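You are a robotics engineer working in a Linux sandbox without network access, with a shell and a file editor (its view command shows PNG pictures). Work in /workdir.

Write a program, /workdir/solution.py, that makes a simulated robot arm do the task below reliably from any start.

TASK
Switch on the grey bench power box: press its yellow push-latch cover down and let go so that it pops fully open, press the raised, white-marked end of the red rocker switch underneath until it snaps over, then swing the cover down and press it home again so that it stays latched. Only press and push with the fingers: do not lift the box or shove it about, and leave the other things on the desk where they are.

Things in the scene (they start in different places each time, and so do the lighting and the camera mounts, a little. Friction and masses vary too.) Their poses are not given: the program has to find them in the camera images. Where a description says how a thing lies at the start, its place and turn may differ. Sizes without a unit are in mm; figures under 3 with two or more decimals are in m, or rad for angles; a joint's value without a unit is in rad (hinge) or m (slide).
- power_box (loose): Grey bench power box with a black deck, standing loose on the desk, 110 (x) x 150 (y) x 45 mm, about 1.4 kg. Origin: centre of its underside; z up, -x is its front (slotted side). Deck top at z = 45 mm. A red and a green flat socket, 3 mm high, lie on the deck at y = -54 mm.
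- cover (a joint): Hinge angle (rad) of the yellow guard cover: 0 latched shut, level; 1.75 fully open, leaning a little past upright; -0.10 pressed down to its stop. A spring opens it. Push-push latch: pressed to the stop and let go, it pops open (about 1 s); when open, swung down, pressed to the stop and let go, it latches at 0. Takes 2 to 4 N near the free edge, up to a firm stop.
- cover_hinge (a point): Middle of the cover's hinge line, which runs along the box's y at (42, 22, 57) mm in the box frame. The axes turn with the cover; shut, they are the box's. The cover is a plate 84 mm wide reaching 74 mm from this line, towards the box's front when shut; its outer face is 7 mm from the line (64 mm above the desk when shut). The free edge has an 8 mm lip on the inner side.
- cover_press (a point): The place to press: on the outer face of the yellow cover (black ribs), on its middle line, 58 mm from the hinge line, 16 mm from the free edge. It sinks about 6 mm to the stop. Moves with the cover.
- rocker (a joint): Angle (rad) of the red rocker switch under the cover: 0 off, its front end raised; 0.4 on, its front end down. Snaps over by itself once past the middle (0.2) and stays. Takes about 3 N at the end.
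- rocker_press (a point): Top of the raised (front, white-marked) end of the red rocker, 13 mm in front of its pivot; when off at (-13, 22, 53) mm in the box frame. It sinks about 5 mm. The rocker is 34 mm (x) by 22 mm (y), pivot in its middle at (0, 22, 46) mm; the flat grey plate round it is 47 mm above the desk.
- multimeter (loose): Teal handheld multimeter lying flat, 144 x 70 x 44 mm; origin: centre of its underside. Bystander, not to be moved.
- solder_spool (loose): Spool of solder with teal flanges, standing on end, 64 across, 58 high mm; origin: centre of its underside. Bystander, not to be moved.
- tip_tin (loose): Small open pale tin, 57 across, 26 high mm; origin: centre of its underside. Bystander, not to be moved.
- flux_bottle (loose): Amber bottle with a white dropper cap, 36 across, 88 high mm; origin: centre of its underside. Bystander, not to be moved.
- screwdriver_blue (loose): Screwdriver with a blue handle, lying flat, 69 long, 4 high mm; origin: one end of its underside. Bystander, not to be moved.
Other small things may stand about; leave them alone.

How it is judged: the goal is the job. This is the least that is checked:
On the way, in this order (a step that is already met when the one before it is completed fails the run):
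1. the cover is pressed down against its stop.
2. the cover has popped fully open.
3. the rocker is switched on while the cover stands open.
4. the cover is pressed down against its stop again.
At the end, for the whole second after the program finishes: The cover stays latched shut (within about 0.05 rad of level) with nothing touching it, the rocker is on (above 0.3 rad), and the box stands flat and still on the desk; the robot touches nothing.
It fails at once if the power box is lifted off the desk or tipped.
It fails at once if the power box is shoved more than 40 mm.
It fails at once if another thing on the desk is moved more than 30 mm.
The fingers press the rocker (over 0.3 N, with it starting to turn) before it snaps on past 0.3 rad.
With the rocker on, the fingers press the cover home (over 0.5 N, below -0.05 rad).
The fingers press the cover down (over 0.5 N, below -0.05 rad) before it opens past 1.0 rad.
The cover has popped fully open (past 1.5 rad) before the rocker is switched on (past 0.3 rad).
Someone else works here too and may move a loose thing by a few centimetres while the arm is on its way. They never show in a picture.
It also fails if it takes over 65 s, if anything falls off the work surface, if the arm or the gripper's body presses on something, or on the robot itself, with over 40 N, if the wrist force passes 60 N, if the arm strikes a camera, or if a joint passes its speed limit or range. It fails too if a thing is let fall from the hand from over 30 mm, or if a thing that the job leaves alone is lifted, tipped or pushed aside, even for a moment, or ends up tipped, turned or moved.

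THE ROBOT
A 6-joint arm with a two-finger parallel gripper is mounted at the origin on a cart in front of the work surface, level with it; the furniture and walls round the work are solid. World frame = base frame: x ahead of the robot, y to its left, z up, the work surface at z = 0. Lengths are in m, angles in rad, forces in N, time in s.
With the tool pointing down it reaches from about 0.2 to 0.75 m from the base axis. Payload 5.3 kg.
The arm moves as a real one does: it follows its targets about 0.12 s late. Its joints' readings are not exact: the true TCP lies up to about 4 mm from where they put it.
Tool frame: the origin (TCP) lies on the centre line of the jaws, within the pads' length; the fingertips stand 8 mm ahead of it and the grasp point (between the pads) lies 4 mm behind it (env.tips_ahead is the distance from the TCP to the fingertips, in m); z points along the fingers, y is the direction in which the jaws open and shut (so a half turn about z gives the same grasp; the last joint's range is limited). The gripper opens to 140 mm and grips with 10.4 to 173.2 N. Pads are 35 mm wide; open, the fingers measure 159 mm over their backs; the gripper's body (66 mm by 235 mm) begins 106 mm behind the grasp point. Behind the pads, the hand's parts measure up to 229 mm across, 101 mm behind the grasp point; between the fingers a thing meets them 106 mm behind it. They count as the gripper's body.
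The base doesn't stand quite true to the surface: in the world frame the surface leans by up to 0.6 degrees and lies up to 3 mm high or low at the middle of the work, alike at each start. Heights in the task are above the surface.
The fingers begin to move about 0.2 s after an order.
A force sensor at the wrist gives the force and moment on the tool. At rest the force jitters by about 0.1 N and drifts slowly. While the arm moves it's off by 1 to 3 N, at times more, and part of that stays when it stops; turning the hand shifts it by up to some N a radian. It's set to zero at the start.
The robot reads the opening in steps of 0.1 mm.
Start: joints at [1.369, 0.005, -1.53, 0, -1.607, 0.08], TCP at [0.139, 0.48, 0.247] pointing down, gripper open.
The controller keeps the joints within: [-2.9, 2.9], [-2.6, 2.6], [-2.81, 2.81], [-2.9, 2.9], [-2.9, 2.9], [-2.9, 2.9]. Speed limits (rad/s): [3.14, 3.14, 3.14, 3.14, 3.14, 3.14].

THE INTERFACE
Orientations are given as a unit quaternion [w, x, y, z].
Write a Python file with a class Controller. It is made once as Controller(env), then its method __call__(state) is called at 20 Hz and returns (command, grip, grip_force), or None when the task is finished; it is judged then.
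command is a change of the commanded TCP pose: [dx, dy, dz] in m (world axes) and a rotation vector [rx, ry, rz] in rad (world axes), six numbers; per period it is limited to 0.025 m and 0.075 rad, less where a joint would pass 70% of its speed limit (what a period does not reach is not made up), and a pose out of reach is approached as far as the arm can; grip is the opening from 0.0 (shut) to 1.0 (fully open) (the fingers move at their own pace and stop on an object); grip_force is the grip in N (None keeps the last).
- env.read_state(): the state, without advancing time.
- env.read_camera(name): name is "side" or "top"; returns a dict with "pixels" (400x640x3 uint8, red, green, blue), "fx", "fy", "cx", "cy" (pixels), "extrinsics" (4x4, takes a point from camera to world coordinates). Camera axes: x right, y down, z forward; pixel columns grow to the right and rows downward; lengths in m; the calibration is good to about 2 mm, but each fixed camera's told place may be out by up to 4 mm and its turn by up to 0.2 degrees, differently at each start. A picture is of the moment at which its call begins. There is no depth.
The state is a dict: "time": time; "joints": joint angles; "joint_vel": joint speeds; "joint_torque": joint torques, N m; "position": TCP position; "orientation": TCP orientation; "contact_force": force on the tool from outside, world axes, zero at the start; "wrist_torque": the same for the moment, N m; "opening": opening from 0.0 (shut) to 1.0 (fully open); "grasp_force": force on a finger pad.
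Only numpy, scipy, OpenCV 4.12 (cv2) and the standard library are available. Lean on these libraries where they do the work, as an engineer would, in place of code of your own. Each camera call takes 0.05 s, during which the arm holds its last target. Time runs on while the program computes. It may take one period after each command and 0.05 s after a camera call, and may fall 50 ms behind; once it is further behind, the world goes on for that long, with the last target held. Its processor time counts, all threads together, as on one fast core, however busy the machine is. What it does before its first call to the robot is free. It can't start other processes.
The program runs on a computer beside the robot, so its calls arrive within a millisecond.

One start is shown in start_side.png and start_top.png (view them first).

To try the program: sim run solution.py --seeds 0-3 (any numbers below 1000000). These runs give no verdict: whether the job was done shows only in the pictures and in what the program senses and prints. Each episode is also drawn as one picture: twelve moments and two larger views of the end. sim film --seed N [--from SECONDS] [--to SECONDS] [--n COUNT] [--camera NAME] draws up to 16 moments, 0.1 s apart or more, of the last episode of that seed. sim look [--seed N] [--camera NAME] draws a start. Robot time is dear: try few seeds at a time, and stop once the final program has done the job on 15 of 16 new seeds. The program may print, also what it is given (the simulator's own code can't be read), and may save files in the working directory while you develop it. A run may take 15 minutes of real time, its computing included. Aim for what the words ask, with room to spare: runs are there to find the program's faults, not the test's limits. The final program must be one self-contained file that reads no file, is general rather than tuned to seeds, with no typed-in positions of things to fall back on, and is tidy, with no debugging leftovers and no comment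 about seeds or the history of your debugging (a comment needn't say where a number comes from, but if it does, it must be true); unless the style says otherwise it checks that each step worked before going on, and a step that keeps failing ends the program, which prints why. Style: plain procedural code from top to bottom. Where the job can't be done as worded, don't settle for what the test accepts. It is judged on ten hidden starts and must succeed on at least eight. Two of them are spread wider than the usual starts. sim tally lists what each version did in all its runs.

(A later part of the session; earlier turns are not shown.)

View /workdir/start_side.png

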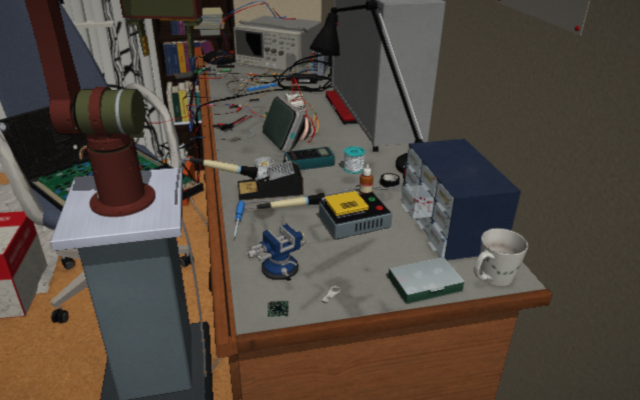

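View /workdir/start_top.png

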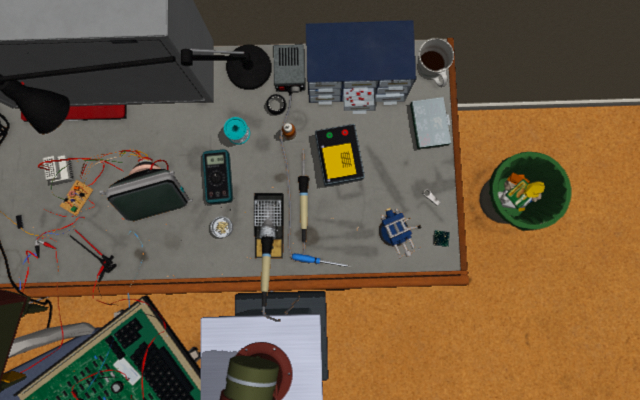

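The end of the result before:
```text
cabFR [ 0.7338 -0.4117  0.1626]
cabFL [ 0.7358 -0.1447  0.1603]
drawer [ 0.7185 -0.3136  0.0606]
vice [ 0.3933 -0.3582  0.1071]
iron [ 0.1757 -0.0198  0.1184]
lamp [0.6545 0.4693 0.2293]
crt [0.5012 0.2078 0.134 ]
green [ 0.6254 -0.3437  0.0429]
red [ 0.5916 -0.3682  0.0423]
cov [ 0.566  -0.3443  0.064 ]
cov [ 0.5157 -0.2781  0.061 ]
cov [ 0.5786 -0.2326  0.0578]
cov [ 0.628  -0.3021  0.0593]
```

```bash
cd /workdir; cat > blobs.py <<'E'
import cv2,glob,numpy as np,re
fs=sorted(glob.glob('pics/look*'),key=lambda f:int(re.findall(r'\d+',f)[0]))
for f in fs:
    im=cv2.imread(f); h=cv2.cvtColor(im,cv2.COLOR_BGR2HSV)
    m=cv2.inRange(h,(18,150,110),(42,255,255))
    k,l,s,c=cv2.connectedComponentsWithStats(m); o=1+np.argsort(-s[1:,4]); i=o[0]
    out=[f[10:],s[o[:3],4],np.median(h[l==i],0)]
    near=np.zeros(m.shape,np.uint8); cv2.circle(near,tuple(c[i].astype(int)),42,255,-1)
    for g in (cv2.inRange(h,(50,110,60),(80,255,255)),cv2.inRange(h,(0,120,80),(6,255,255))|cv2.inRange(h,(170,120,80),(180,255,255))):
        g&=near; k,l2,s2,c2=cv2.connectedComponentsWithStats(g); j=1+s2[1:,4].argmax()
        out+=[s2[1:,4],np.median(h[l2==j],0)]
    print(*out)
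E
python3 blobs.py
cat > e1.py <<'E'
import numpy as np, cv2, pickle
from scipy.spatial.transform import Rotation as Rot
np.set_printoptions(precision=4,suppress=True,linewidth=200)
def rot(s): return Rot.from_quat(np.roll(s['orientation'],-1))
def bp(c,uv,z):
    T=c['extrinsics']; d=T[:3,:3]@[(uv[0]-c['cx'])/c['fx'],(uv[1]-c['cy'])/c['fy'],1]
    return T[:3,3]+d*(z-T[2,3])/d[2]
def find(c):
    h=cv2.cvtColor(c['pixels'],cv2.COLOR_RGB2HSV)
    m=cv2.inRange(h,(18,150,110),(42,255,255))
    k,l,s,cc=cv2.connectedComponentsWithStats(m); i=1+s[1:,4].argmax()
    pts=np.argwhere(l==i)[:,::-1].astype(np.float32); M=cv2.moments(cv2.convexHull(pts)); u=np.array([M['m10'],M['m01']])/M['m00']
    near=np.zeros(m.shape,np.uint8); cv2.circle(near,tuple(u.astype(int)),42,255,-1)
    P=[]
    for g in (cv2.inRange(h,(50,110,60),(80,255,255)),cv2.inRange(h,(0,120,80),(6,255,255))|cv2.inRange(h,(170,120,80),(180,255,255))):
        k,l2,s2,c2=cv2.connectedComponentsWithStats(g&near); P.append(bp(c,c2[1+s2[1:,4].argmax()],.048))
    C=bp(c,u,.061); d=C-(P[0]+P[1])/2
    yaw=np.arctan2(d[1],d[0])-np.arctan2(76,5)
    R=Rot.from_euler('z',yaw); o=C-R.apply([.005,.022,.061])
    print(o,yaw,R.inv().apply(P-o))
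    return o,R
class Controller:
    def __init__(s,env): s.env=env; s.g=s.run(); s.log=[]; s.pics={}
    def __call__(s,st):
        s.st=st
        c=next(s.g,None)
        if c is None:
            pickle.dump((s.log,s.pics),open('/workdir/e1.pkl','wb')); return None
        s.log.append(np.r_[st['time'],s.p,st['position'],st['contact_force'],st['wrist_torque']])
        return c,0.0,60.
    def step(s,p,R):
        c=np.r_[p-s.p,(R*s.R.inv()).as_rotvec()]; s.p=np.array(p); s.R=R; return c
    def move(s,p,R,v=.25):
        p0,R0=s.p,s.R; rv=(R*R0.inv()).as_rotvec()
        n=int(max(np.linalg.norm(p-p0)/v,np.linalg.norm(rv)/.8,.3)*20)
        for i in range(1,n+1):
            a=.5-.5*np.cos(np.pi*i/n); yield s.step(p0+a*(p-p0),Rot.from_rotvec(a*rv)*R0)
    def wait(s,t):
        for i in range(int(t*20)): yield np.zeros(6)
    def snap(s,n): s.pics[n]={k:s.env.read_camera(k) for k in('top','side')}; print(n,s.st['time'],s.p,s.st['position'],s.st['joints'],(rot(s.st)*s.R.inv()).as_rotvec(),s.st['contact_force'])
    def press(s,zmin,F):
        yield from s.wait(.5)
        f0=s.st['contact_force'].copy()
        while s.p[2]>zmin and s.st['contact_force'][2]-f0[2]<F:
            yield s.step(s.p-[0,0,.0003],s.R)
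        yield from s.wait(.4)
    def run(s):
        s.p=s.st['position'].copy(); s.R=rot(s.st)
        Rx=Rot.from_euler('x',np.pi)
        look=np.array([.42,.05,.22])
        yield from s.move(look,Rx)
        yield from s.wait(.5); s.snap('look')
        o,B=find(s.env.read_camera('top')); s.pics['pose']=(o,B.as_euler('xyz')[2])
        y=B.as_euler('xyz')[2]; y=(y+np.pi/2)%np.pi-np.pi/2
        T=Rot.from_euler('z',y)*Rx
        W=lambda x,y,z:o+B.apply([x,y,z+.008])
        yield from s.move(W(-.016,.022,.2),T)
        yield from s.move(W(-.016,.022,.078),T)
        yield from s.wait(.5); s.snap('hover')
        yield from s.press(.055,9); s.snap('pressed')
        yield from s.move(W(-.016,.022,.072),T,.05)
        yield from s.move(W(-.07,.022,.085),T,.1)
        yield from s.wait(1.5); s.snap('open')
        yield from s.move(W(-.07,.022,.2),T)
        yield from s.move(look,Rot.from_euler('z',np.pi/2*(1 if y>0 else -1))*Rx)
        yield from s.wait(.5); s.snap('look2')
E
sim run e1.py --seeds 1
```

```text
5.png [956 374 152] [ 26. 255. 231.] [38] [ 67.  199.5 118.5] [35] [  1. 227. 156.]
6.png [982 346 128] [ 27. 240. 240.] [38] [ 68.  188.5 142.5] [39] [  1. 205. 183.]
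7.png [989 339 300] [ 31. 255. 216.] [41] [ 68. 203. 151.] [41] [  1. 208. 179.]
8.png [914 319 238] [ 31. 255. 207.] [41] [ 68. 187. 160.] [37] [  1. 206. 172.]
9.png [891 235 229] [ 30. 225. 175.] [38] [ 67. 168. 123.] [38] [  1.  189.5 152. ]
10.png [947 228 120] [ 30. 255. 189.] [40] [ 68.5 202.5 121. ] [38] [  1. 208. 150.]
11.png [933 337 320] [ 32. 255. 218.] [44] [ 67.  196.5 142. ] [42] [  2.  210.  175.5]
12.png [954 346 131] [ 29. 255. 211.] [40] [ 68.  189.5 137.5] [40] [  1.  212.5 175. ]
13.png [932 351 125] [ 28. 255. 236.] [35] [ 67. 185. 119.] [38] [  1.  214.5 167. ]
14.png [958 371 144] [ 27. 255. 235.] [38] [ 69.  223.  126.5] [36] [  1.  228.5 149. ]
15.png [935 338 277] [ 30. 255. 220.] [41] [ 69. 180. 155.] [40] [  1.  197.5 171. ]
16.png [981 361  94] [ 27. 255. 229.] [35] [ 67. 175. 128.] [39] [  1. 202. 177.]
17.png [1005  360  153] [ 26. 255. 239.] [40] [ 67.  198.5 142. ] [44] [  1.  221.5 179.5]
18.png [976 339 156] [ 31. 192. 203.] [35] [ 66. 159. 146.] [39] [  2. 180. 170.]
19.png [927 337 299] [ 31. 255. 215.] [37] [ 68. 208. 128.] [39] [  1. 220. 172.]
20.png [975 541 483] [ 29. 255. 187.] [36] [ 64.  175.5 125. ] [40] [  2.  206.  160.5]
21.png [949 341 131] [ 26. 255. 235.] [39] [ 67. 209. 122.] [33] [  1. 229. 156.]
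22.png [921 337  36] [ 25. 255. 214.] [35] [ 68. 182. 123.] [35] [  1. 213. 165.]
23.png [919 195 126] [ 25. 255. 188.] [32] [ 69.  220.5 106.5] [34] [  1.  230.5 121. ]
24.png [919 328  63] [ 27. 255. 214.] [33] [ 67. 165. 126.] [39] [  1. 199. 159.]
25.png [935 339 276] [ 31. 255. 219.] [42] [ 68.  196.5 152. ] [41] [  1. 202. 171.]
26.png [912 313 134] [ 24. 255. 203.] [32] [ 67.  219.5 100.5] [33] [  1. 233. 127.]
27.png [917 244 125] [ 30. 255. 181.] [41] [ 68. 189. 136.] [39] [  1. 205. 145.]
28.png [935 354 128] [ 24. 255. 221.] [34] [ 66.  176.  114.5] [39] [  2. 214. 171.]
29.png [919 332 196] [ 30. 255. 215.] [38] [ 68.  171.5 116.5] [ 1  4  1  2 42] [  1.  200.5 164. ]
30.png [903 301 223] [ 29. 255. 201.] [31] [ 68. 208. 112.] [37] [  1. 231. 167.]
31.png [959 339 222] [ 28. 255. 222.] [39] [ 69. 179. 135.] [42] [  1.  210.  188.5]
32.png [981 358 184] [ 28. 255. 229.] [38] [ 67.  200.5 124. ] [38] [  1.  230.5 186. ]
33.png [910 222 106] [ 26. 255. 220.] [34] [ 68.  193.   90.5] [ 1 36] [  1. 224. 155.]
34.png [903 346 286] [ 32. 215. 226.] [35] [ 68. 169. 142.] [38] [  1.  176.5 183.5]
seed 1: ran (16.1 s)
  peaks (forces smoothed over 0.04 s; joint_speed as a share of its limit): {'wrist_N': 14.47, 'joint_speed': 0.42}
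  printed:
    look 2.55 [0.42 0.05 0.22] [0.4198 0.0505 0.2204] [ 0.2143 -0.1922 -1.765   0.0002 -1.5683  0.2141] [ 0.0003 -0.0004  0.0002] [-2.7025  0.5514 -0.3421]
    [ 0.5752 -0.3088 -0.    ] 0.5739941130191395 [[ 0.0209 -0.0529  0.048 ]
     [-0.0209 -0.0553  0.048 ]]
    hover 5.1 [ 0.5499 -0.299   0.086 ] [ 0.5504 -0.2992  0.0875] [-0.4341  0.3637 -1.4412  0.0002 -1.335  -1.0081] [-0.0006 -0.0016 -0.    ] [-1.2341 -0.072   0.1271]
    pressed 9.65 [ 0.5499 -0.299   0.0647] [ 0.55   -0.2986  0.0663] [-0.4341  0.3766 -1.4683  0.0013 -1.2959 -1.0083] [ 0.0008 -0.0012 -0.0002] [-8.1208 -1.9345 12.8561]
    open 12.1 [ 0.5045 -0.3283  0.093 ] [ 0.5046 -0.3279  0.0935] [-0.5107  0.301  -1.5082  0.0015 -1.3323 -1.0847] [ 0.0012 -0.0008 -0.0004] [ 2.315  -1.4332 -1.1003]
    look2 14.7 [0.42 0.05 0.22] [0.4203 0.0494 0.2209] [ 0.2124 -0.1917 -1.7636 -0.0006 -1.5687 -1.358 ] [-0.0003 -0.0011 -0.0004] [ 0.5347  0.6742 -0.2258]
seed 1 drawn, picture: /workdir/pics/film_3_1.png
1 run
```

```bash
cd /workdir; cat > v1.py <<'E'
import pickle,numpy as np,cv2
np.set_printoptions(precision=2,suppress=True,linewidth=200)
log,p=pickle.load(open('e1.pkl','rb')); L=np.array(log)
o,y=p['pose']
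def pr(c,X):
    q=np.linalg.inv(c['extrinsics'])@np.r_[X,1]; return int(c['fx']*q[0]/q[2]+c['cx']),int(c['fy']*q[1]/q[2]+c['cy'])
t=[]
for n,k,dz,r in(('hover','side',.12,75),('open','side',.12,75),('look2','side',.07,37.5),('look2','top',.06,37.5)):
    c=p[n][k]; u,v=pr(c,o+[0,0,dz]); t.append(cv2.resize(cv2.getRectSubPix(c['pixels'],(int(2*r),int(2*r)),(u,v))[:,:,::-1],(750,750),interpolation=cv2.INTER_CUBIC))
cv2.imwrite('z.png',np.vstack([np.hstack(t[:2]),np.hstack(t[2:])]))
for r in L:
    if 5<r[0]<11.5: print('%.2f'%r[0],r[3]*1000,r[4:7]*1000,r[7:10],r[10:])
E
python3 v1.py | cut -c1-130
```

View /workdir/z.png

View /workdir/pics/film_3_1.png

```text
5.05 85.99999999999994 [ 550.58 -299.3    87.72] [-1.52 -0.33  0.15] [0.01 0.01 0.01]
5.10 85.99999999999994 [ 550.41 -299.22   87.48] [-1.23 -0.07  0.13] [-0.01 -0.    0.02]
5.25 85.99999999999994 [ 550.11 -299.07   87.04] [-1.26  0.1   0.15] [0.01 0.01 0.  ]
5.30 85.99999999999994 [ 550.05 -299.05   86.95] [-1.23 -0.1   0.39] [ 0.01  0.   -0.01]
5.35 85.99999999999994 [ 550.01 -299.02   86.88] [-1.23 -0.1   0.37] [ 0.01 -0.   -0.  ]
5.40 85.99999999999994 [ 549.99 -299.01   86.84] [-1.24 -0.11  0.41] [-0.    0.01  0.  ]
5.45 85.99999999999994 [ 549.97 -299.01   86.81] [-1.25 -0.11  0.38] [0.01 0.   0.01]
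5.50 85.99999999999994 [ 549.96 -299.01   86.79] [-1.24 -0.16  0.45] [0.02 0.01 0.01]
5.55 85.99999999999994 [ 549.96 -299.     86.77] [-1.21 -0.08  0.47] [0.   0.01 0.01]
5.60 85.99999999999994 [ 549.95 -299.     86.77] [-1.3  -0.02  0.43] [-0.01 -0.01 -0.  ]
5.65 85.99999999999994 [ 549.94 -299.     86.75] [-1.31 -0.07  0.34] [ 0.01 -0.    0.02]
5.70 85.69999999999995 [ 549.94 -298.99   86.75] [-1.28 -0.09  0.42] [-0.01 -0.01  0.01]
5.75 85.39999999999995 [ 549.94 -299.     86.75] [-1.26  0.04  0.49] [ 0.   -0.01  0.01]
5.80 85.09999999999995 [ 549.96 -299.01   86.69] [-1.25 -0.13  0.5 ] [-0.01  0.01  0.  ]
5.85 84.79999999999995 [ 549.98 -299.02   86.56] [-1.34 -0.14  0.43] [ 0.  0. -0.]
5.90 84.49999999999996 [ 549.99 -299.01   86.27] [-1.61  0.06  0.41] [-0.02 -0.    0.01]
5.95 84.19999999999997 [ 549.92 -298.99   85.76] [-1.8   0.05  0.06] [0.01 0.   0.01]
6.00 83.89999999999998 [ 549.86 -298.96   85.31] [-2.08 -0.45  0.38] [-0.01 -0.01  0.01]
6.05 83.59999999999998 [ 549.82 -298.95   84.92] [-1.36 -0.36  0.38] [ 0.01 -0.01  0.  ]
6.10 83.29999999999998 [ 549.82 -298.95   84.6 ] [-1.48 -0.02  0.21] [ 0.01 -0.    0.01]
6.15 82.99999999999999 [ 549.84 -298.95   84.31] [-1.45 -0.03  0.07] [0.   0.02 0.  ]
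6.20 82.69999999999999 [ 549.84 -298.94   84.04] [-1.77  0.09  0.2 ] [0.01 0.01 0.  ]
6.25 82.4 [ 549.85 -298.95   83.75] [-1.67  0.14  0.34] [-0.01 -0.   -0.01]
6.30 82.10000000000001 [ 549.86 -298.96   83.48] [-1.69 -0.05 -0.11] [0.01 0.01 0.01]
6.35 81.80000000000001 [ 549.86 -298.96   83.2 ] [-1.94 -0.14 -0.18] [-0.    0.01  0.01]
6.40 81.50000000000001 [ 549.88 -298.96   82.93] [-1.84  0.11  0.24] [0.01 0.01 0.01]
6.45 81.20000000000002 [ 549.87 -298.96   82.64] [-1.59 -0.06 -0.07] [ 0.01  0.01 -0.  ]
6.50 80.90000000000003 [ 549.88 -298.97   82.36] [-1.38 -0.32 -0.1 ] [-0.01 -0.    0.01]
6.55 80.60000000000004 [ 549.88 -298.98   82.07] [-1.35  0.17  0.15] [0.   0.   0.01]
6.60 80.30000000000004 [ 549.87 -298.98   81.77] [-1.24  0.   -0.15] [-0.    0.01  0.01]
6.65 80.00000000000004 [ 549.89 -298.98   81.49] [-1.19 -0.13  0.11] [-0.01  0.    0.01]
6.70 79.70000000000005 [ 549.88 -298.97   81.18] [-1.62 -0.45  0.28] [-0.    0.01  0.01]
6.75 79.40000000000005 [ 549.89 -298.97   80.88] [-1.19 -0.1   0.18] [0.   0.01 0.02]
6.80 79.10000000000007 [ 549.89 -298.96   80.59] [-1.34  0.05 -0.23] [-0.01 -0.    0.02]
6.85 78.80000000000007 [ 549.89 -298.98   80.29] [-1.24  0.2  -0.09] [-0.    0.01  0.  ]
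6.90 78.50000000000007 [ 549.88 -298.98   79.98] [-1.18 -0.02 -0.11] [0.   0.01 0.02]
6.95 78.20000000000007 [ 549.88 -298.97   79.68] [-1.36  0.14  0.17] [ 0.01  0.01 -0.02]
7.00 77.90000000000008 [ 549.89 -298.97   79.38] [-0.97 -0.05  0.19] [ 0.01 -0.    0.01]
7.05 77.60000000000008 [ 549.88 -298.97   79.07] [-0.72 -0.17 -0.08] [ 0.   -0.01  0.01]
7.10 77.3000000000001 [ 549.9  -298.97   78.79] [-1.21 -0.18  0.13] [-0.   -0.01  0.01]
7.15 77.0000000000001 [ 549.89 -298.98   78.49] [-1.27  0.05  0.18] [ 0.02  0.   -0.01]
7.20 76.7000000000001 [ 549.89 -298.97   78.18] [-1.45 -0.25 -0.06] [-0.01  0.01 -0.01]
7.25 76.4000000000001 [ 549.89 -298.97   77.88] [-1.41 -0.39 -0.01] [-0.    0.02 -0.01]
7.30 76.10000000000011 [ 549.89 -298.97   77.58] [-1.45 -0.59 -0.12] [-0.01  0.01 -0.  ]
7.35 75.80000000000011 [ 549.91 -298.95   77.28] [-1.93 -0.96  0.3 ] [-0.05  0.03  0.01]
7.40 75.50000000000013 [ 550.05 -298.62   76.94] [-1.38 -0.62  0.2 ] [-0.    0.01 -0.01]
7.45 75.20000000000013 [ 550.09 -298.48   76.61] [-1.47 -0.22  0.32] [ 0.01 -0.   -0.  ]
7.50 74.90000000000013 [ 550.09 -298.47   76.31] [-1.66 -0.33  0.35] [-0.03  0.01  0.  ]
7.55 74.60000000000014 [ 550.09 -298.47   76.01] [-1.76 -0.44  0.12] [-0.01  0.01  0.01]
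7.60 74.30000000000014 [ 550.1  -298.48   75.72] [-1.54 -0.19  0.08] [-0.01  0.01 -0.01]
7.65 74.00000000000014 [ 550.1  -298.47   75.41] [-1.42 -0.52  0.17] [-0.    0.01  0.01]
7.70 73.70000000000016 [ 550.1  -298.48   75.12] [-1.31 -0.42  0.21] [-0.01  0.01  0.01]
7.75 73.40000000000016 [ 550.1  -298.49   74.82] [-1.3  -0.62  0.54] [-0.01 -0.    0.  ]
7.80 73.10000000000016 [ 550.1  -298.47   74.52] [-1.37 -0.35  0.62] [-0.   -0.    0.01]
7.85 72.80000000000017 [ 550.1  -298.47   74.21] [-1.45 -0.02  0.24] [-0.01  0.01  0.01]
7.90 72.50000000000017 [ 550.1  -298.48   73.91] [-1.25 -0.34  0.27] [0.01 0.01 0.01]
7.95 72.20000000000019 [ 550.11 -298.46   73.62] [-0.92 -0.41  0.4 ] [-0.01 -0.01  0.  ]
8.00 71.90000000000019 [ 550.09 -298.47   73.31] [-1.13 -0.35  0.48] [-0.   -0.01 -0.02]
8.05 71.6000000000002 [ 550.09 -298.47   73.01] [-1.32 -0.19  0.17] [-0.    0.    0.01]
8.10 71.3000000000002 [ 550.09 -298.47   72.71] [-1.33 -0.3   0.51] [ 0.01 -0.01 -0.  ]
8.15 71.0000000000002 [ 550.09 -298.48   72.42] [-1.   -0.38  0.47] [ 0.01 -0.    0.01]
8.20 70.7000000000002 [ 550.1  -298.47   72.11] [-1.04  0.08  0.19] [-0.01  0.    0.01]
8.25 70.40000000000022 [ 550.09 -298.48   71.81] [-1.45 -0.06  0.23] [-0.01  0.02  0.  ]
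8.30 70.10000000000022 [ 550.09 -298.47   71.51] [-1.49 -0.1   0.55] [ 0.01 -0.01 -0.  ]
8.35 69.80000000000022 [ 550.09 -298.49   71.25] [-1.75 -0.47  1.5 ] [-0.04  0.1  -0.  ]
8.40 69.50000000000023 [ 550.08 -298.48   71.05] [-1.95 -0.62  2.15] [-0.09  0.23  0.  ]
8.45 69.20000000000023 [ 550.06 -298.49   70.82] [-2.45 -0.85  2.45] [-0.14  0.34  0.01]
8.50 68.90000000000023 [ 550.05 -298.51   70.59] [-3.   -1.13  3.17] [-0.19  0.44  0.02]
8.55 68.60000000000025 [ 550.03 -298.51   70.32] [-3.62 -1.33  3.41] [-0.29  0.54  0.01]
8.60 68.30000000000025 [ 550.01 -298.51   70.01] [-4.08 -1.59  3.29] [-0.41  0.64  0.03]
8.65 68.00000000000026 [ 549.99 -298.51   69.67] [-4.43 -2.25  3.46] [-0.53  0.74  0.02]
8.70 67.70000000000026 [ 549.98 -298.51   69.32] [-4.37 -2.34  3.37] [-0.53  0.74  0.02]
8.75 67.40000000000026 [ 549.98 -298.51   68.98] [-3.97 -2.07  3.6 ] [-0.5   0.72  0.03]
8.80 67.10000000000026 [ 549.97 -298.51   68.67] [-4.65 -2.5   3.78] [-0.58  0.85  0.02]
8.85 66.80000000000028 [ 549.96 -298.51   68.34] [-4.77 -2.74  3.96] [-0.6   0.86  0.01]
8.90 66.50000000000028 [ 549.97 -298.51   68.01] [-4.88 -2.46  3.7 ] [-0.52  0.82  0.01]
8.95 66.20000000000029 [ 549.97 -298.51   67.68] [-5.01 -2.49  3.56] [-0.59  0.88  0.02]
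9.00 65.90000000000029 [ 549.97 -298.51   67.35] [-4.91 -2.49  3.53] [-0.58  0.88  0.  ]
9.05 65.60000000000029 [ 549.97 -298.51   67.04] [-4.55 -2.47  3.38] [-0.58  0.88  0.01]
9.10 65.3000000000003 [ 549.97 -298.51   66.72] [-4.9  -2.6   4.31] [-0.54  0.91  0.02]
9.15 65.00000000000031 [ 549.98 -298.53   66.58] [-5.74 -2.55  7.24] [-0.5   1.12  0.03]
9.20 64.70000000000032 [ 549.98 -298.55   66.52] [-6.29 -2.4   8.67] [-0.47  1.25  0.03]
9.25 64.70000000000032 [ 549.99 -298.56   66.45] [-6.79 -2.22 10.16] [-0.42  1.4   0.06]
9.30 64.70000000000032 [ 550.   -298.57   66.37] [-7.44 -1.99 11.63] [-0.39  1.52  0.05]
9.35 64.70000000000032 [ 550.   -298.57   66.33] [-7.9  -2.05 12.43] [-0.34  1.61  0.06]
9.40 64.70000000000032 [ 550.01 -298.56   66.32] [-8.04 -1.94 12.65] [-0.33  1.65  0.05]
9.45 64.70000000000032 [ 550.01 -298.57   66.31] [-8.12 -1.96 12.84] [-0.33  1.65  0.06]
9.50 64.70000000000032 [ 550.01 -298.57   66.31] [-8.11 -1.88 12.84] [-0.32  1.67  0.06]
9.55 64.70000000000032 [ 550.02 -298.58   66.31] [-8.09 -1.88 12.85] [-0.31  1.68  0.07]
9.60 64.70000000000032 [ 550.01 -298.57   66.31] [-8.09 -1.91 12.9 ] [-0.33  1.68  0.05]
9.65 65.72490566104932 [ 550.01 -298.57   66.31] [-8.12 -1.93 12.86] [-0.32  1.67  0.06]
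9.80 68.5250000000002 [ 550.01 -298.58   66.31] [-8.22 -1.93 12.93] [-0.33  1.67  0.07]
9.85 72.35000000000012 [ 550.   -298.58   66.31] [-8.23 -1.89 12.93] [-0.31  1.69  0.04]
9.90 76.17500000000003 [ 550.01 -298.57   66.31] [-8.17 -1.96 12.89] [-0.33  1.68  0.05]
9.95 78.97509433895092 [ 550.01 -298.58   66.31] [-8.23 -1.91 12.89] [-0.33  1.67  0.06]
10.00 79.99999999999993 [ 549.87 -298.46   66.79] [-2.19 -3.14  2.66] [-0.75  0.25 -0.02]
10.05 80.2632956715057 [ 549.68 -298.3    68.02] [ 1.33 -0.98  2.12] [-0.21 -0.43 -0.02]
10.10 81.03185203659726 [ 549.11 -298.02   69.67] [ 0.85 -0.68  2.08] [-0.09 -0.41 -0.02]
10.15 82.24340522935559 [ 548.54 -297.83   71.17] [1.26 0.35 2.08] [ 0.1  -0.44  0.  ]
10.20 83.79980241548768 [ 547.27 -298.3    72.78] [-0.43  1.62 -0.51] [ 0.19 -0.11  0.01]
10.25 85.57495355122359 [ 545.8  -300.2    75.49] [-0.58  1.11 -0.82] [ 0.13 -0.04  0.01]
10.30 87.42504644877629 [ 544.06 -303.58   79.41] [ 2.44 -0.81  0.69] [ 0.04 -0.21 -0.  ]
10.35 89.2001975845122 [ 540.14 -307.34   82.76] [ 0.86 -0.6   1.1 ] [ 0.01 -0.14  0.  ]
10.40 90.7565947706443 [ 534.45 -311.22   85.42] [ 0.17 -0.06  0.3 ] [ 0.08 -0.14 -0.  ]
10.45 91.96814796340261 [ 528.04 -315.22   87.69] [-0.77  0.02  2.45] [ 0.09 -0.14  0.  ]
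10.50 92.73670432849418 [ 522.16 -318.93   89.62] [ 7.35  1.09 -3.39] [ 0.34 -1.8   0.03]
10.55 92.99999999999994 [ 516.81 -322.49   91.36] [-0.99 -1.55 -0.35] [-0.   -0.05 -0.  ]
10.60 92.99999999999994 [ 511.73 -325.17   92.71] [ 0.54 -0.09 -0.3 ] [ 0.1  -0.31  0.03]
10.65 92.99999999999994 [ 508.44 -327.05   93.59] [-0.28 -0.25 -0.57] [ 0.12 -0.34  0.03]
10.70 92.99999999999994 [ 506.65 -327.99   93.95] [ 1.44  1.26 -1.05] [ 0.34 -0.64  0.03]
10.75 92.99999999999994 [ 505.79 -328.32   93.91] [ 1.14  0.41 -2.04] [ 0.11 -0.5   0.01]
10.80 92.99999999999994 [ 505.46 -328.34   93.76] [ 1.85  0.2  -1.76] [ 0.02 -0.7  -0.02]
10.85 92.99999999999994 [ 505.36 -328.29   93.66] [ 2.39 -0.11 -1.56] [-0.09 -0.78 -0.01]
10.90 92.99999999999994 [ 505.32 -328.28   93.62] [ 2.75 -0.42 -1.47] [-0.14 -0.83 -0.02]
10.95 92.99999999999994 [ 505.29 -328.27   93.59] [ 2.81 -0.48 -1.49] [-0.16 -0.84 -0.02]
11.00 92.99999999999994 [ 505.27 -328.24   93.57] [ 2.86 -0.78 -1.46] [-0.19 -0.85 -0.02]
11.05 92.99999999999994 [ 505.24 -328.23   93.55] [ 2.9  -0.68 -1.42] [-0.23 -0.91 -0.01]
11.10 92.99999999999994 [ 505.23 -328.22   93.53] [ 3.   -0.82 -1.41] [-0.23 -0.9  -0.03]
11.15 92.99999999999994 [ 505.2  -328.22   93.52] [ 2.32 -1.03 -1.23] [-0.27 -0.73 -0.01]
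11.20 92.99999999999994 [ 505.16 -328.21   93.48] [ 2.52 -1.12 -1.09] [-0.31 -0.77 -0.03]
11.25 92.99999999999994 [ 504.97 -328.1    93.48] [ 3.1  -0.96 -0.98] [-0.31 -0.9  -0.02]
11.30 92.99999999999994 [ 504.64 -327.91   93.47] [ 1.78 -1.08 -1.09] [-0.33 -0.69 -0.04]
11.35 92.99999999999994 [ 504.58 -327.89   93.48] [ 2.38 -1.41 -1.12] [-0.38 -0.76 -0.04]
11.40 92.99999999999994 [ 504.59 -327.89   93.47] [ 2.34 -1.43 -1.02] [-0.38 -0.76 -0.04]
11.45 92.99999999999994 [ 504.58 -327.88   93.46] [ 2.34 -1.44 -1.05] [-0.35 -0.77 -0.02]
```

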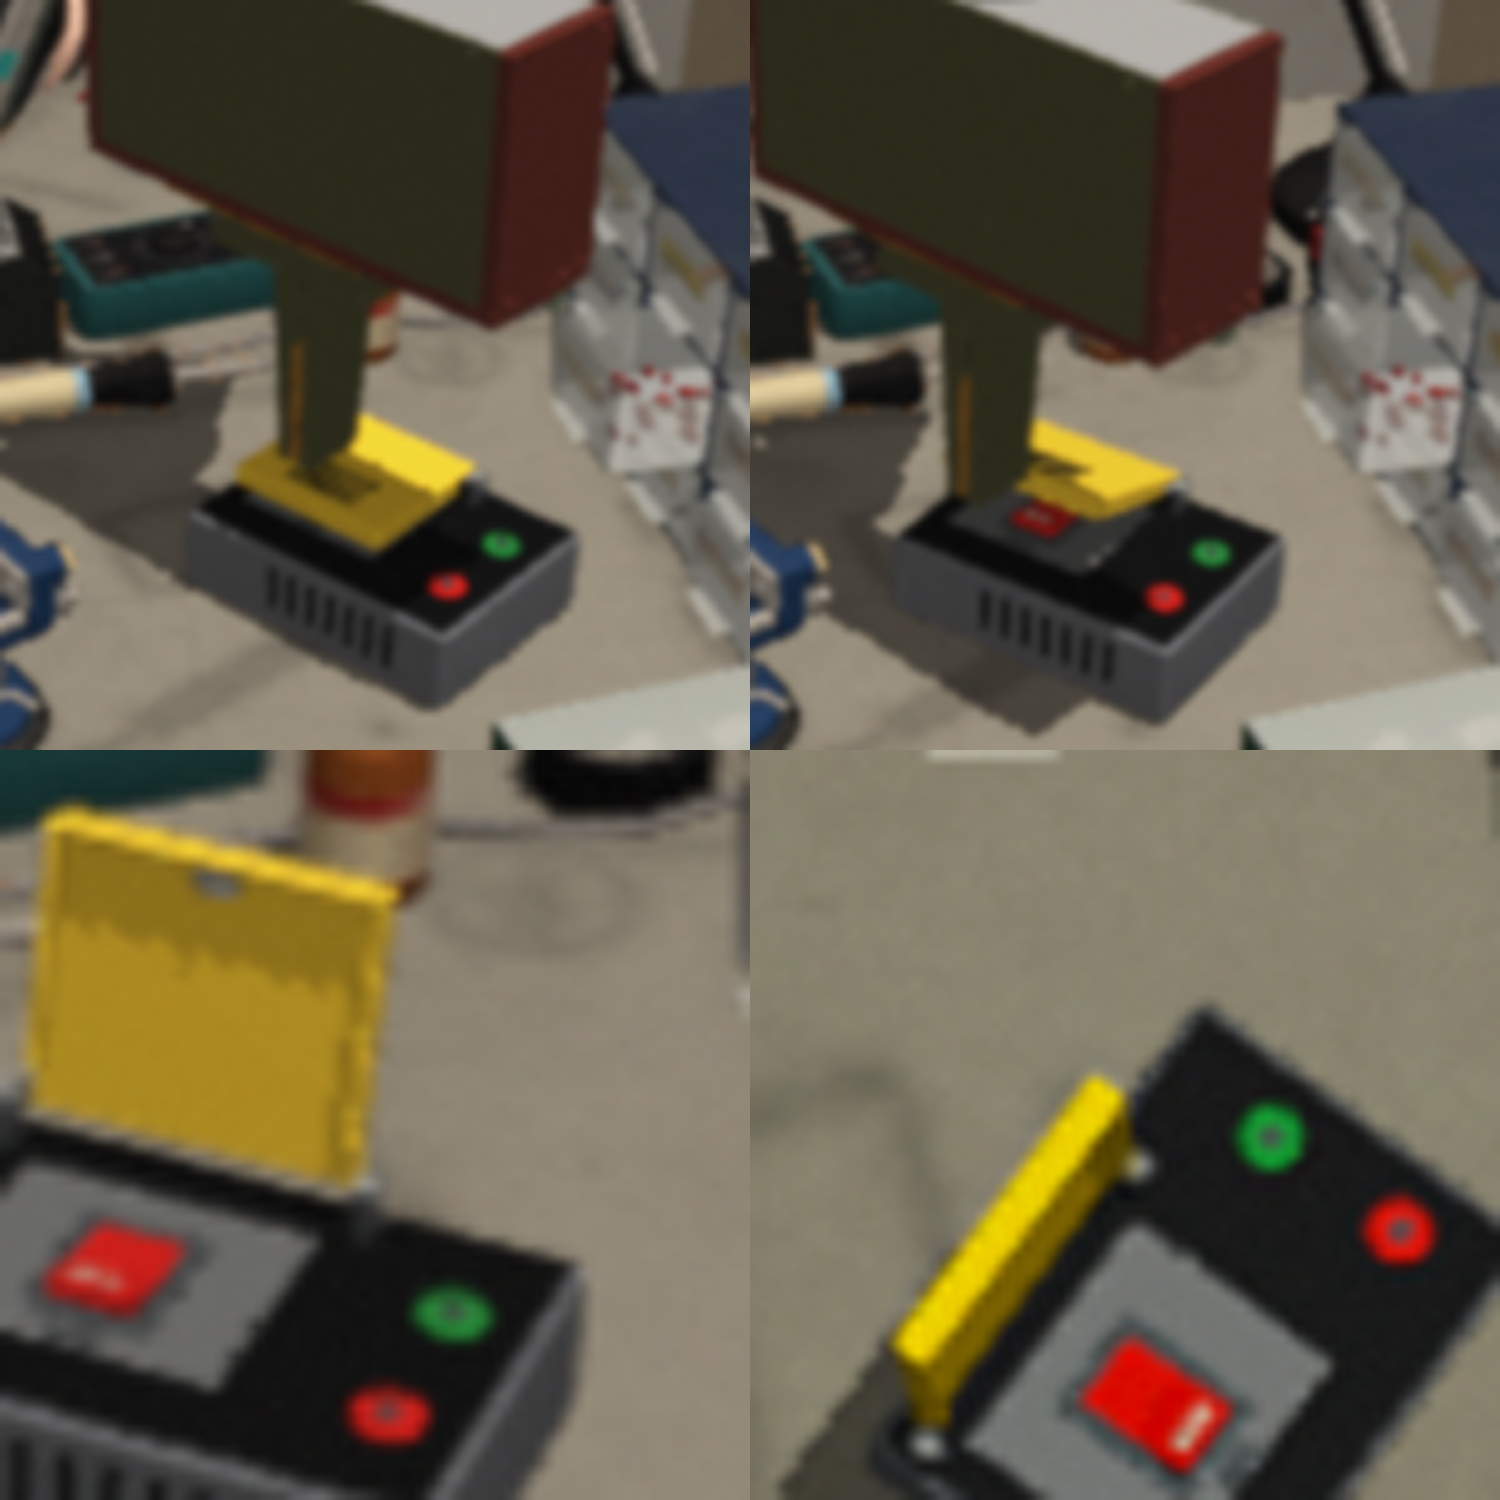

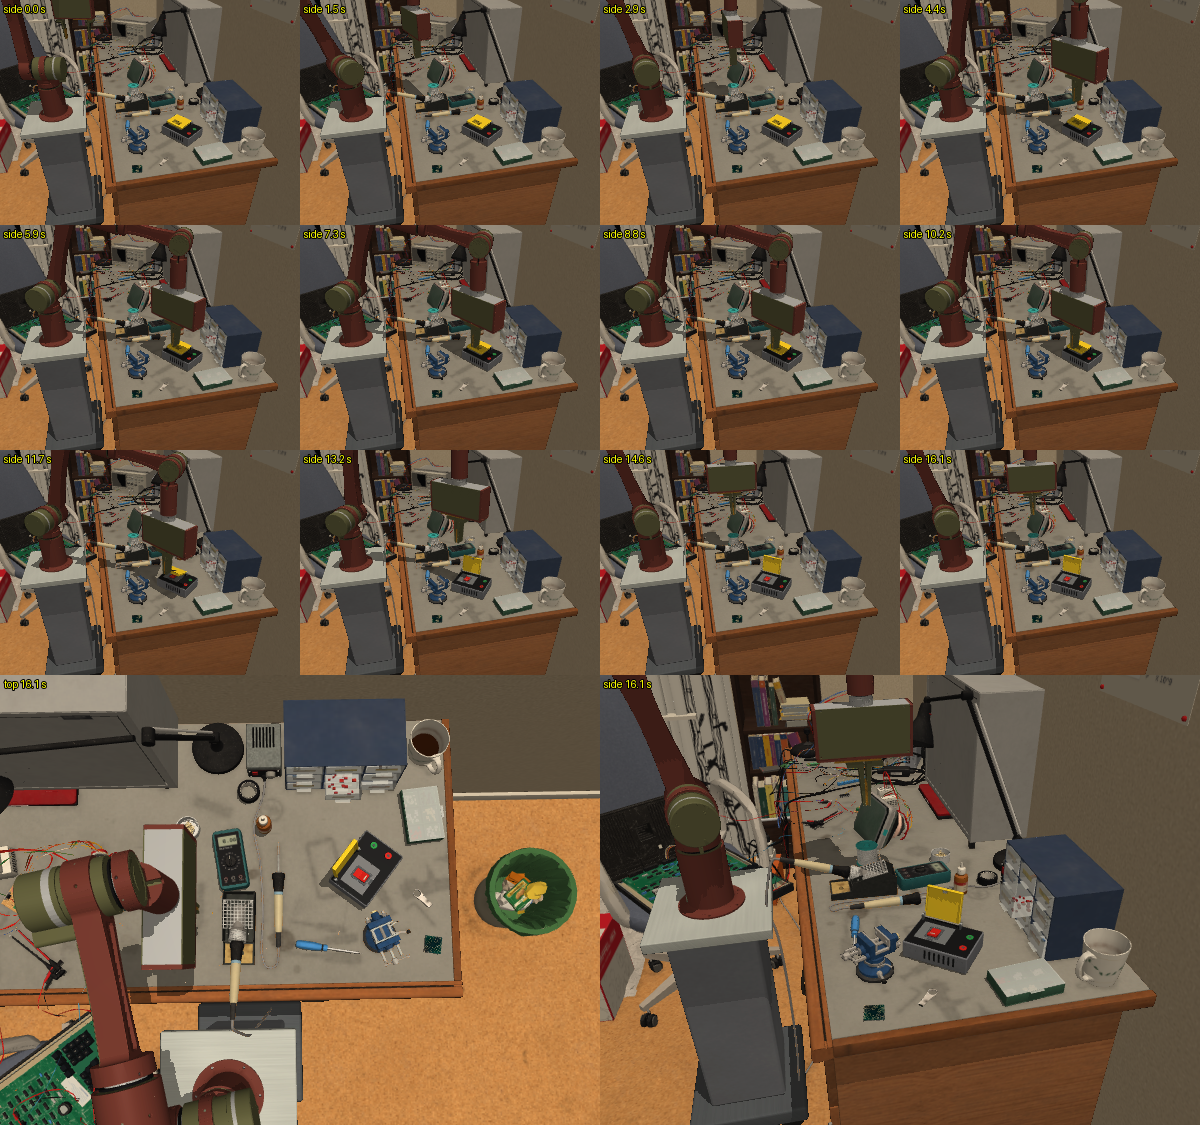

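```bash
cd /workdir; sim film --seed 1 --from 9.9 --to 13.2 --n 16 --camera side; python3 - <<'E'
import pickle,numpy as np
np.set_printoptions(precision=2,suppress=True,linewidth=200)
log,p=pickle.load(open('e1.pkl','rb')); L=np.array(log)
for r in L:
    if 11.5<r[0]<13.5: print('%.2f'%r[0],r[4:7]*1000,r[7:10],r[10:])
E
```

```text
picture: /workdir/pics/part_0_1.png
11.55 [ 504.58 -327.9    93.47] [ 2.37 -1.4  -1.01] [-0.36 -0.77 -0.03]
11.60 [ 504.58 -327.88   93.47] [ 2.31 -1.4  -1.  ] [-0.37 -0.74 -0.04]
11.65 [ 504.59 -327.89   93.47] [ 2.34 -1.43 -1.06] [-0.36 -0.78 -0.03]
11.70 [ 504.58 -327.89   93.47] [ 2.29 -1.51 -1.03] [-0.35 -0.77 -0.03]
11.75 [ 504.6  -327.89   93.48] [ 2.36 -1.37 -1.03] [-0.37 -0.76 -0.02]
11.80 [ 504.59 -327.89   93.49] [ 2.3  -1.49 -1.06] [-0.37 -0.75 -0.02]
11.85 [ 504.59 -327.88   93.47] [ 2.33 -1.49 -1.02] [-0.38 -0.76 -0.03]
11.90 [ 504.58 -327.89   93.47] [ 2.29 -1.39 -1.03] [-0.37 -0.75 -0.03]
11.95 [ 504.59 -327.88   93.47] [ 2.25 -1.5  -1.04] [-0.35 -0.75 -0.04]
12.00 [ 504.58 -327.89   93.47] [ 2.38 -1.58 -1.11] [-0.37 -0.74 -0.05]
12.05 [ 504.59 -327.88   93.47] [ 2.28 -1.5  -1.04] [-0.36 -0.76 -0.04]
12.10 [ 504.59 -327.88   93.47] [ 2.32 -1.43 -1.1 ] [-0.37 -0.75 -0.04]
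12.25 [ 504.59 -327.88   93.47] [ 2.38 -1.43 -1.05] [-0.36 -0.75 -0.03]
12.30 [ 504.11 -327.57   93.72] [ 6.22 -1.68 -2.48] [-0.3  -1.45 -0.01]
12.35 [ 501.85 -326.29   95.37] [ 4.25 -0.12 -8.72] [-0.04 -1.11 -0.02]
12.40 [ 499.46 -324.84  101.73] [ 3.38  3.31 -7.97] [ 0.77 -1.27  0.01]
12.45 [ 498.86 -324.64  113.78] [ 0.77  0.89 -5.7 ] [ 0.24 -0.46 -0.  ]
12.50 [ 498.86 -324.62  130.22] [-1.65  1.26 -2.4 ] [ 0.45 -0.48 -0.01]
12.55 [ 499.4  -324.95  148.87] [0.25 0.29 1.12] [ 0.19 -0.21 -0.02]
12.60 [ 500.09 -325.37  167.29] [-1.17  1.    2.78] [ 0.02 -0.04  0.01]
12.65 [ 500.45 -326.13  183.24] [-0.92 -0.66  5.28] [-0.06 -0.    0.01]
12.70 [ 500.67 -326.65  194.65] [-1.78 -0.87  6.61] [-0.05 -0.02  0.01]
12.75 [ 500.7  -326.7   200.95] [-1.79 -1.29  3.97] [-0.04 -0.05 -0.  ]
12.80 [ 500.24 -326.42  203.68] [-1.37 -2.31  1.16] [-0.23  0.02 -0.02]
12.85 [ 500.45 -325.13  205.96] [-0.83 -1.88 -0.23] [-0.2  -0.02 -0.  ]
12.90 [ 500.68 -321.82  208.36] [ 1.47 -2.24  1.22] [-0.25 -0.1  -0.01]
12.95 [ 499.45 -315.73  209.51] [ 0.28 -2.06  1.72] [-0.23 -0.07 -0.  ]
13.00 [ 497.26 -307.35  209.97] [-0.92 -3.2   1.42] [-0.17 -0.05 -0.  ]
13.05 [ 494.48 -297.24  210.32] [-1.45 -1.02  0.55] [-0.16 -0.06  0.01]
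13.10 [ 491.27 -285.57  210.72] [-1.76 -0.12  0.32] [-0.16 -0.05 -0.01]
13.15 [ 488.07 -272.63  211.19] [-1.2   0.23  1.27] [-0.14 -0.01  0.  ]
13.20 [ 485.16 -258.6   211.72] [-0.61 -0.95  1.38] [-0.13 -0.04 -0.01]
13.25 [ 481.88 -243.35  212.29] [1.34 0.59 0.66] [-0.11 -0.05 -0.  ]
13.30 [ 478.37 -227.01  212.92] [0.83 0.52 0.32] [-0.09 -0.03  0.  ]
13.35 [ 474.61 -209.81  213.56] [ 0.71 -1.47 -1.05] [-0.08 -0.04 -0.01]
13.40 [ 470.78 -191.91  214.2 ] [-0.61 -1.55 -0.75] [-0.07 -0.02  0.01]
13.45 [ 467.05 -173.55  214.86] [-1.73 -2.72  0.83] [-0.03 -0.03  0.  ]
```

View /workdir/pics/part_0_1.png

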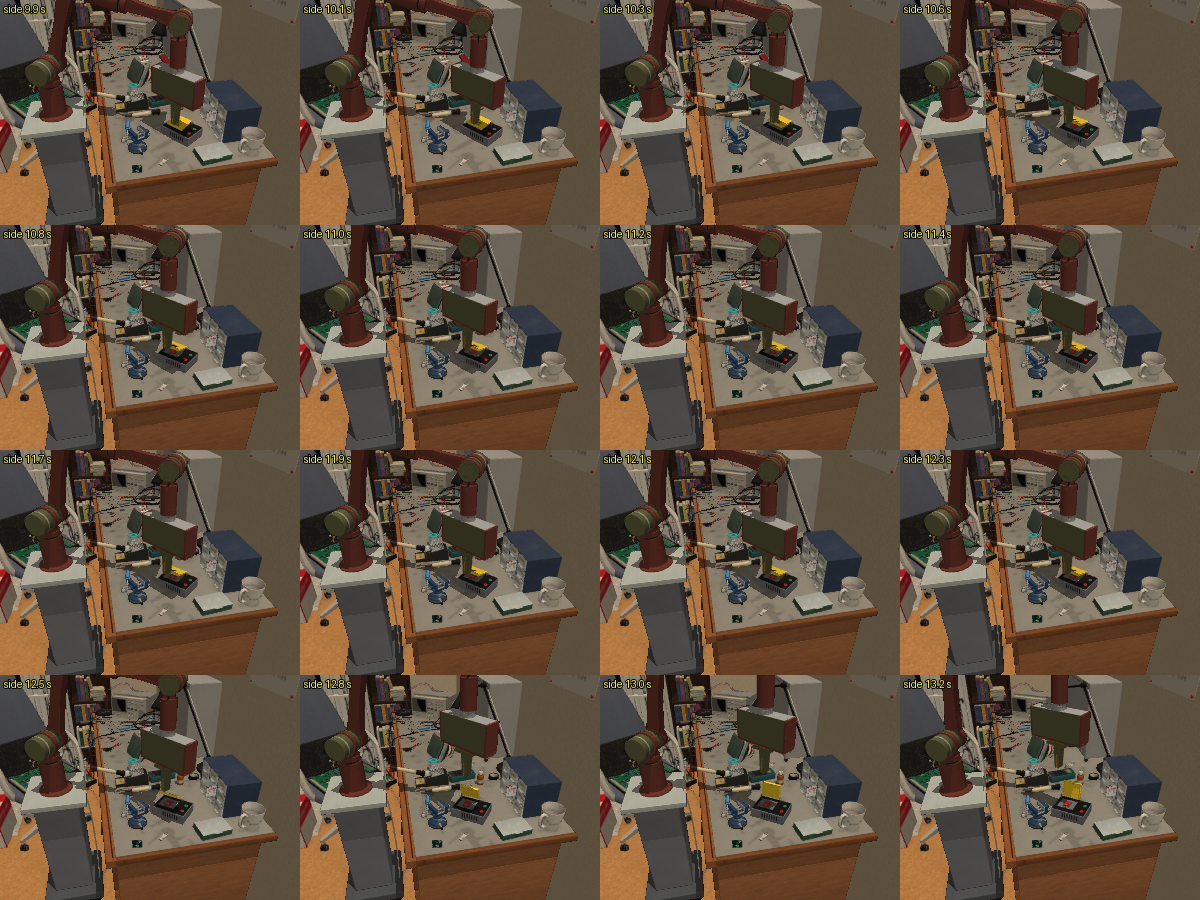

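```bash
cd /workdir; cat > cal.py <<'E'
import cv2,glob,pickle,numpy as np
np.set_printoptions(precision=1,suppress=True)
def bp(c,uv,z):
    uv=np.atleast_2d(uv);T=c['extrinsics']; d=np.c_[(uv[:,0]-c['cx'])/c['fx'],(uv[:,1]-c['cy'])/c['fy'],np.ones(len(uv))]@T[:3,:3].T
    return (T[:3,3]+d*((z-T[2,3])/d[:,2:]))[:,:2]*1000
log,p=pickle.load(open('e1.pkl','rb'))
cs=[pickle.load(open(f,'rb'))['top'] for f in sorted(glob.glob('data/*'))]+[p['look']['top'],p['look2']['top']]
def hc(m):
    M=cv2.moments(cv2.convexHull(cv2.findNonZero(m.astype(np.uint8)))); return np.array([M['m10'],M['m01']])/M['m00']
for n,c in enumerate(cs):
    h=cv2.cvtColor(c['pixels'],cv2.COLOR_RGB2HSV)
    m=cv2.inRange(h,(20,160,60),(40,255,255)); m[:,440:]=0; m[:,:300]=0
    k,l,s,cc=cv2.connectedComponentsWithStats(m); i=1+s[1:,4].argmax(); u=hc(l==i)
    near=np.zeros(m.shape,np.uint8); cv2.circle(near,tuple(u.astype(int)),42,255,-1)
    P=[]
    for g in (cv2.inRange(h,(50,110,50),(80,255,255)),cv2.inRange(h,(0,120,70),(6,255,255))|cv2.inRange(h,(170,120,70),(180,255,255))):
        k,l2,s2,c2=cv2.connectedComponentsWithStats(g&near)
        for j in 1+np.argsort(s2[1:,4]):
            if s2[j,4]>15: P.append(bp(c,hc(l2==j),.048 if s2[j,4]<70 else .0505)[0])
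    if n<3:
        im=cv2.resize(c['pixels'].astype(np.float32),None,fx=6,fy=6,interpolation=cv2.INTER_LINEAR); y=(im[...,0]+im[...,1])/2-im[...,2]
        mm=(y>0.5*np.median(y[3::6,3::6][l==i]))&(cv2.resize(near,None,fx=6,fy=6)>0)
        ct=max(cv2.findContours(mm.astype(np.uint8),0,1)[0],key=len)[:,0]
        r=cv2.minAreaRect(bp(c,(ct+.5)/6-.5,.063).astype(np.float32)); print(r)
        d=P[0]-P[1]; a0=np.degrees(np.arctan2(d[1],d[0])); a=np.radians(a0+((r[2]-a0+45)%90-45)); print(a0,np.degrees(a))
        R=np.array([[np.cos(a),-np.sin(a)],[np.sin(a),np.cos(a)]]); o=r[0]-R@[5,22]
        print(o,(np.array(P)-o)@R,(bp(c,u,.060)-o)@R,s[i,4])
    else:
        mid=(P[0]+P[1])/2; d=P[2]-mid; a=np.arctan2(d[1],d[0])-np.arctan2(76,4); R=np.array([[np.cos(a),-np.sin(a)],[np.sin(a),np.cos(a)]]); o=P[2]-R@[0,22]
        print(o,a,(np.array(P)-o)@R,(bp(c,u,.093)-o)@R,s[i,4])
E
python3 cal.py
```

```text
((567.420166015625, -287.380126953125), (77.48480987548828, 85.65509033203125), 35.912899017333984)
35.675987089637964 35.912899017333984
[ 576.3 -308.1] [[ 17.  -53.8]
 [-25.  -53.7]] [[ 5.1 21.5]] 1014
((527.94921875, -304.4885559082031), (78.0659408569336, 86.46622467041016), 11.738239288330078)
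11.698942402240316 11.738239288330075
[ 527.5 -327. ] [[ 17.5 -54.1]
 [-25.2 -54. ]] [[ 5.1 21.4]] 1033
((567.4346923828125, -287.37799072265625), (77.51709747314453, 85.71662139892578), 35.900726318359375)
35.835062155368874 35.900726318359375
[ 576.3 -308.1] [[ 17.  -53.8]
 [-25.  -53.8]] [[ 5.  21.5]] 1022
[ 521.8 -328.1] 0.9350331962578837 [[ 16.6 -54.8]
 [-24.6 -52.9]
 [  0.   22. ]] [[52.8 19.4]] 292
```

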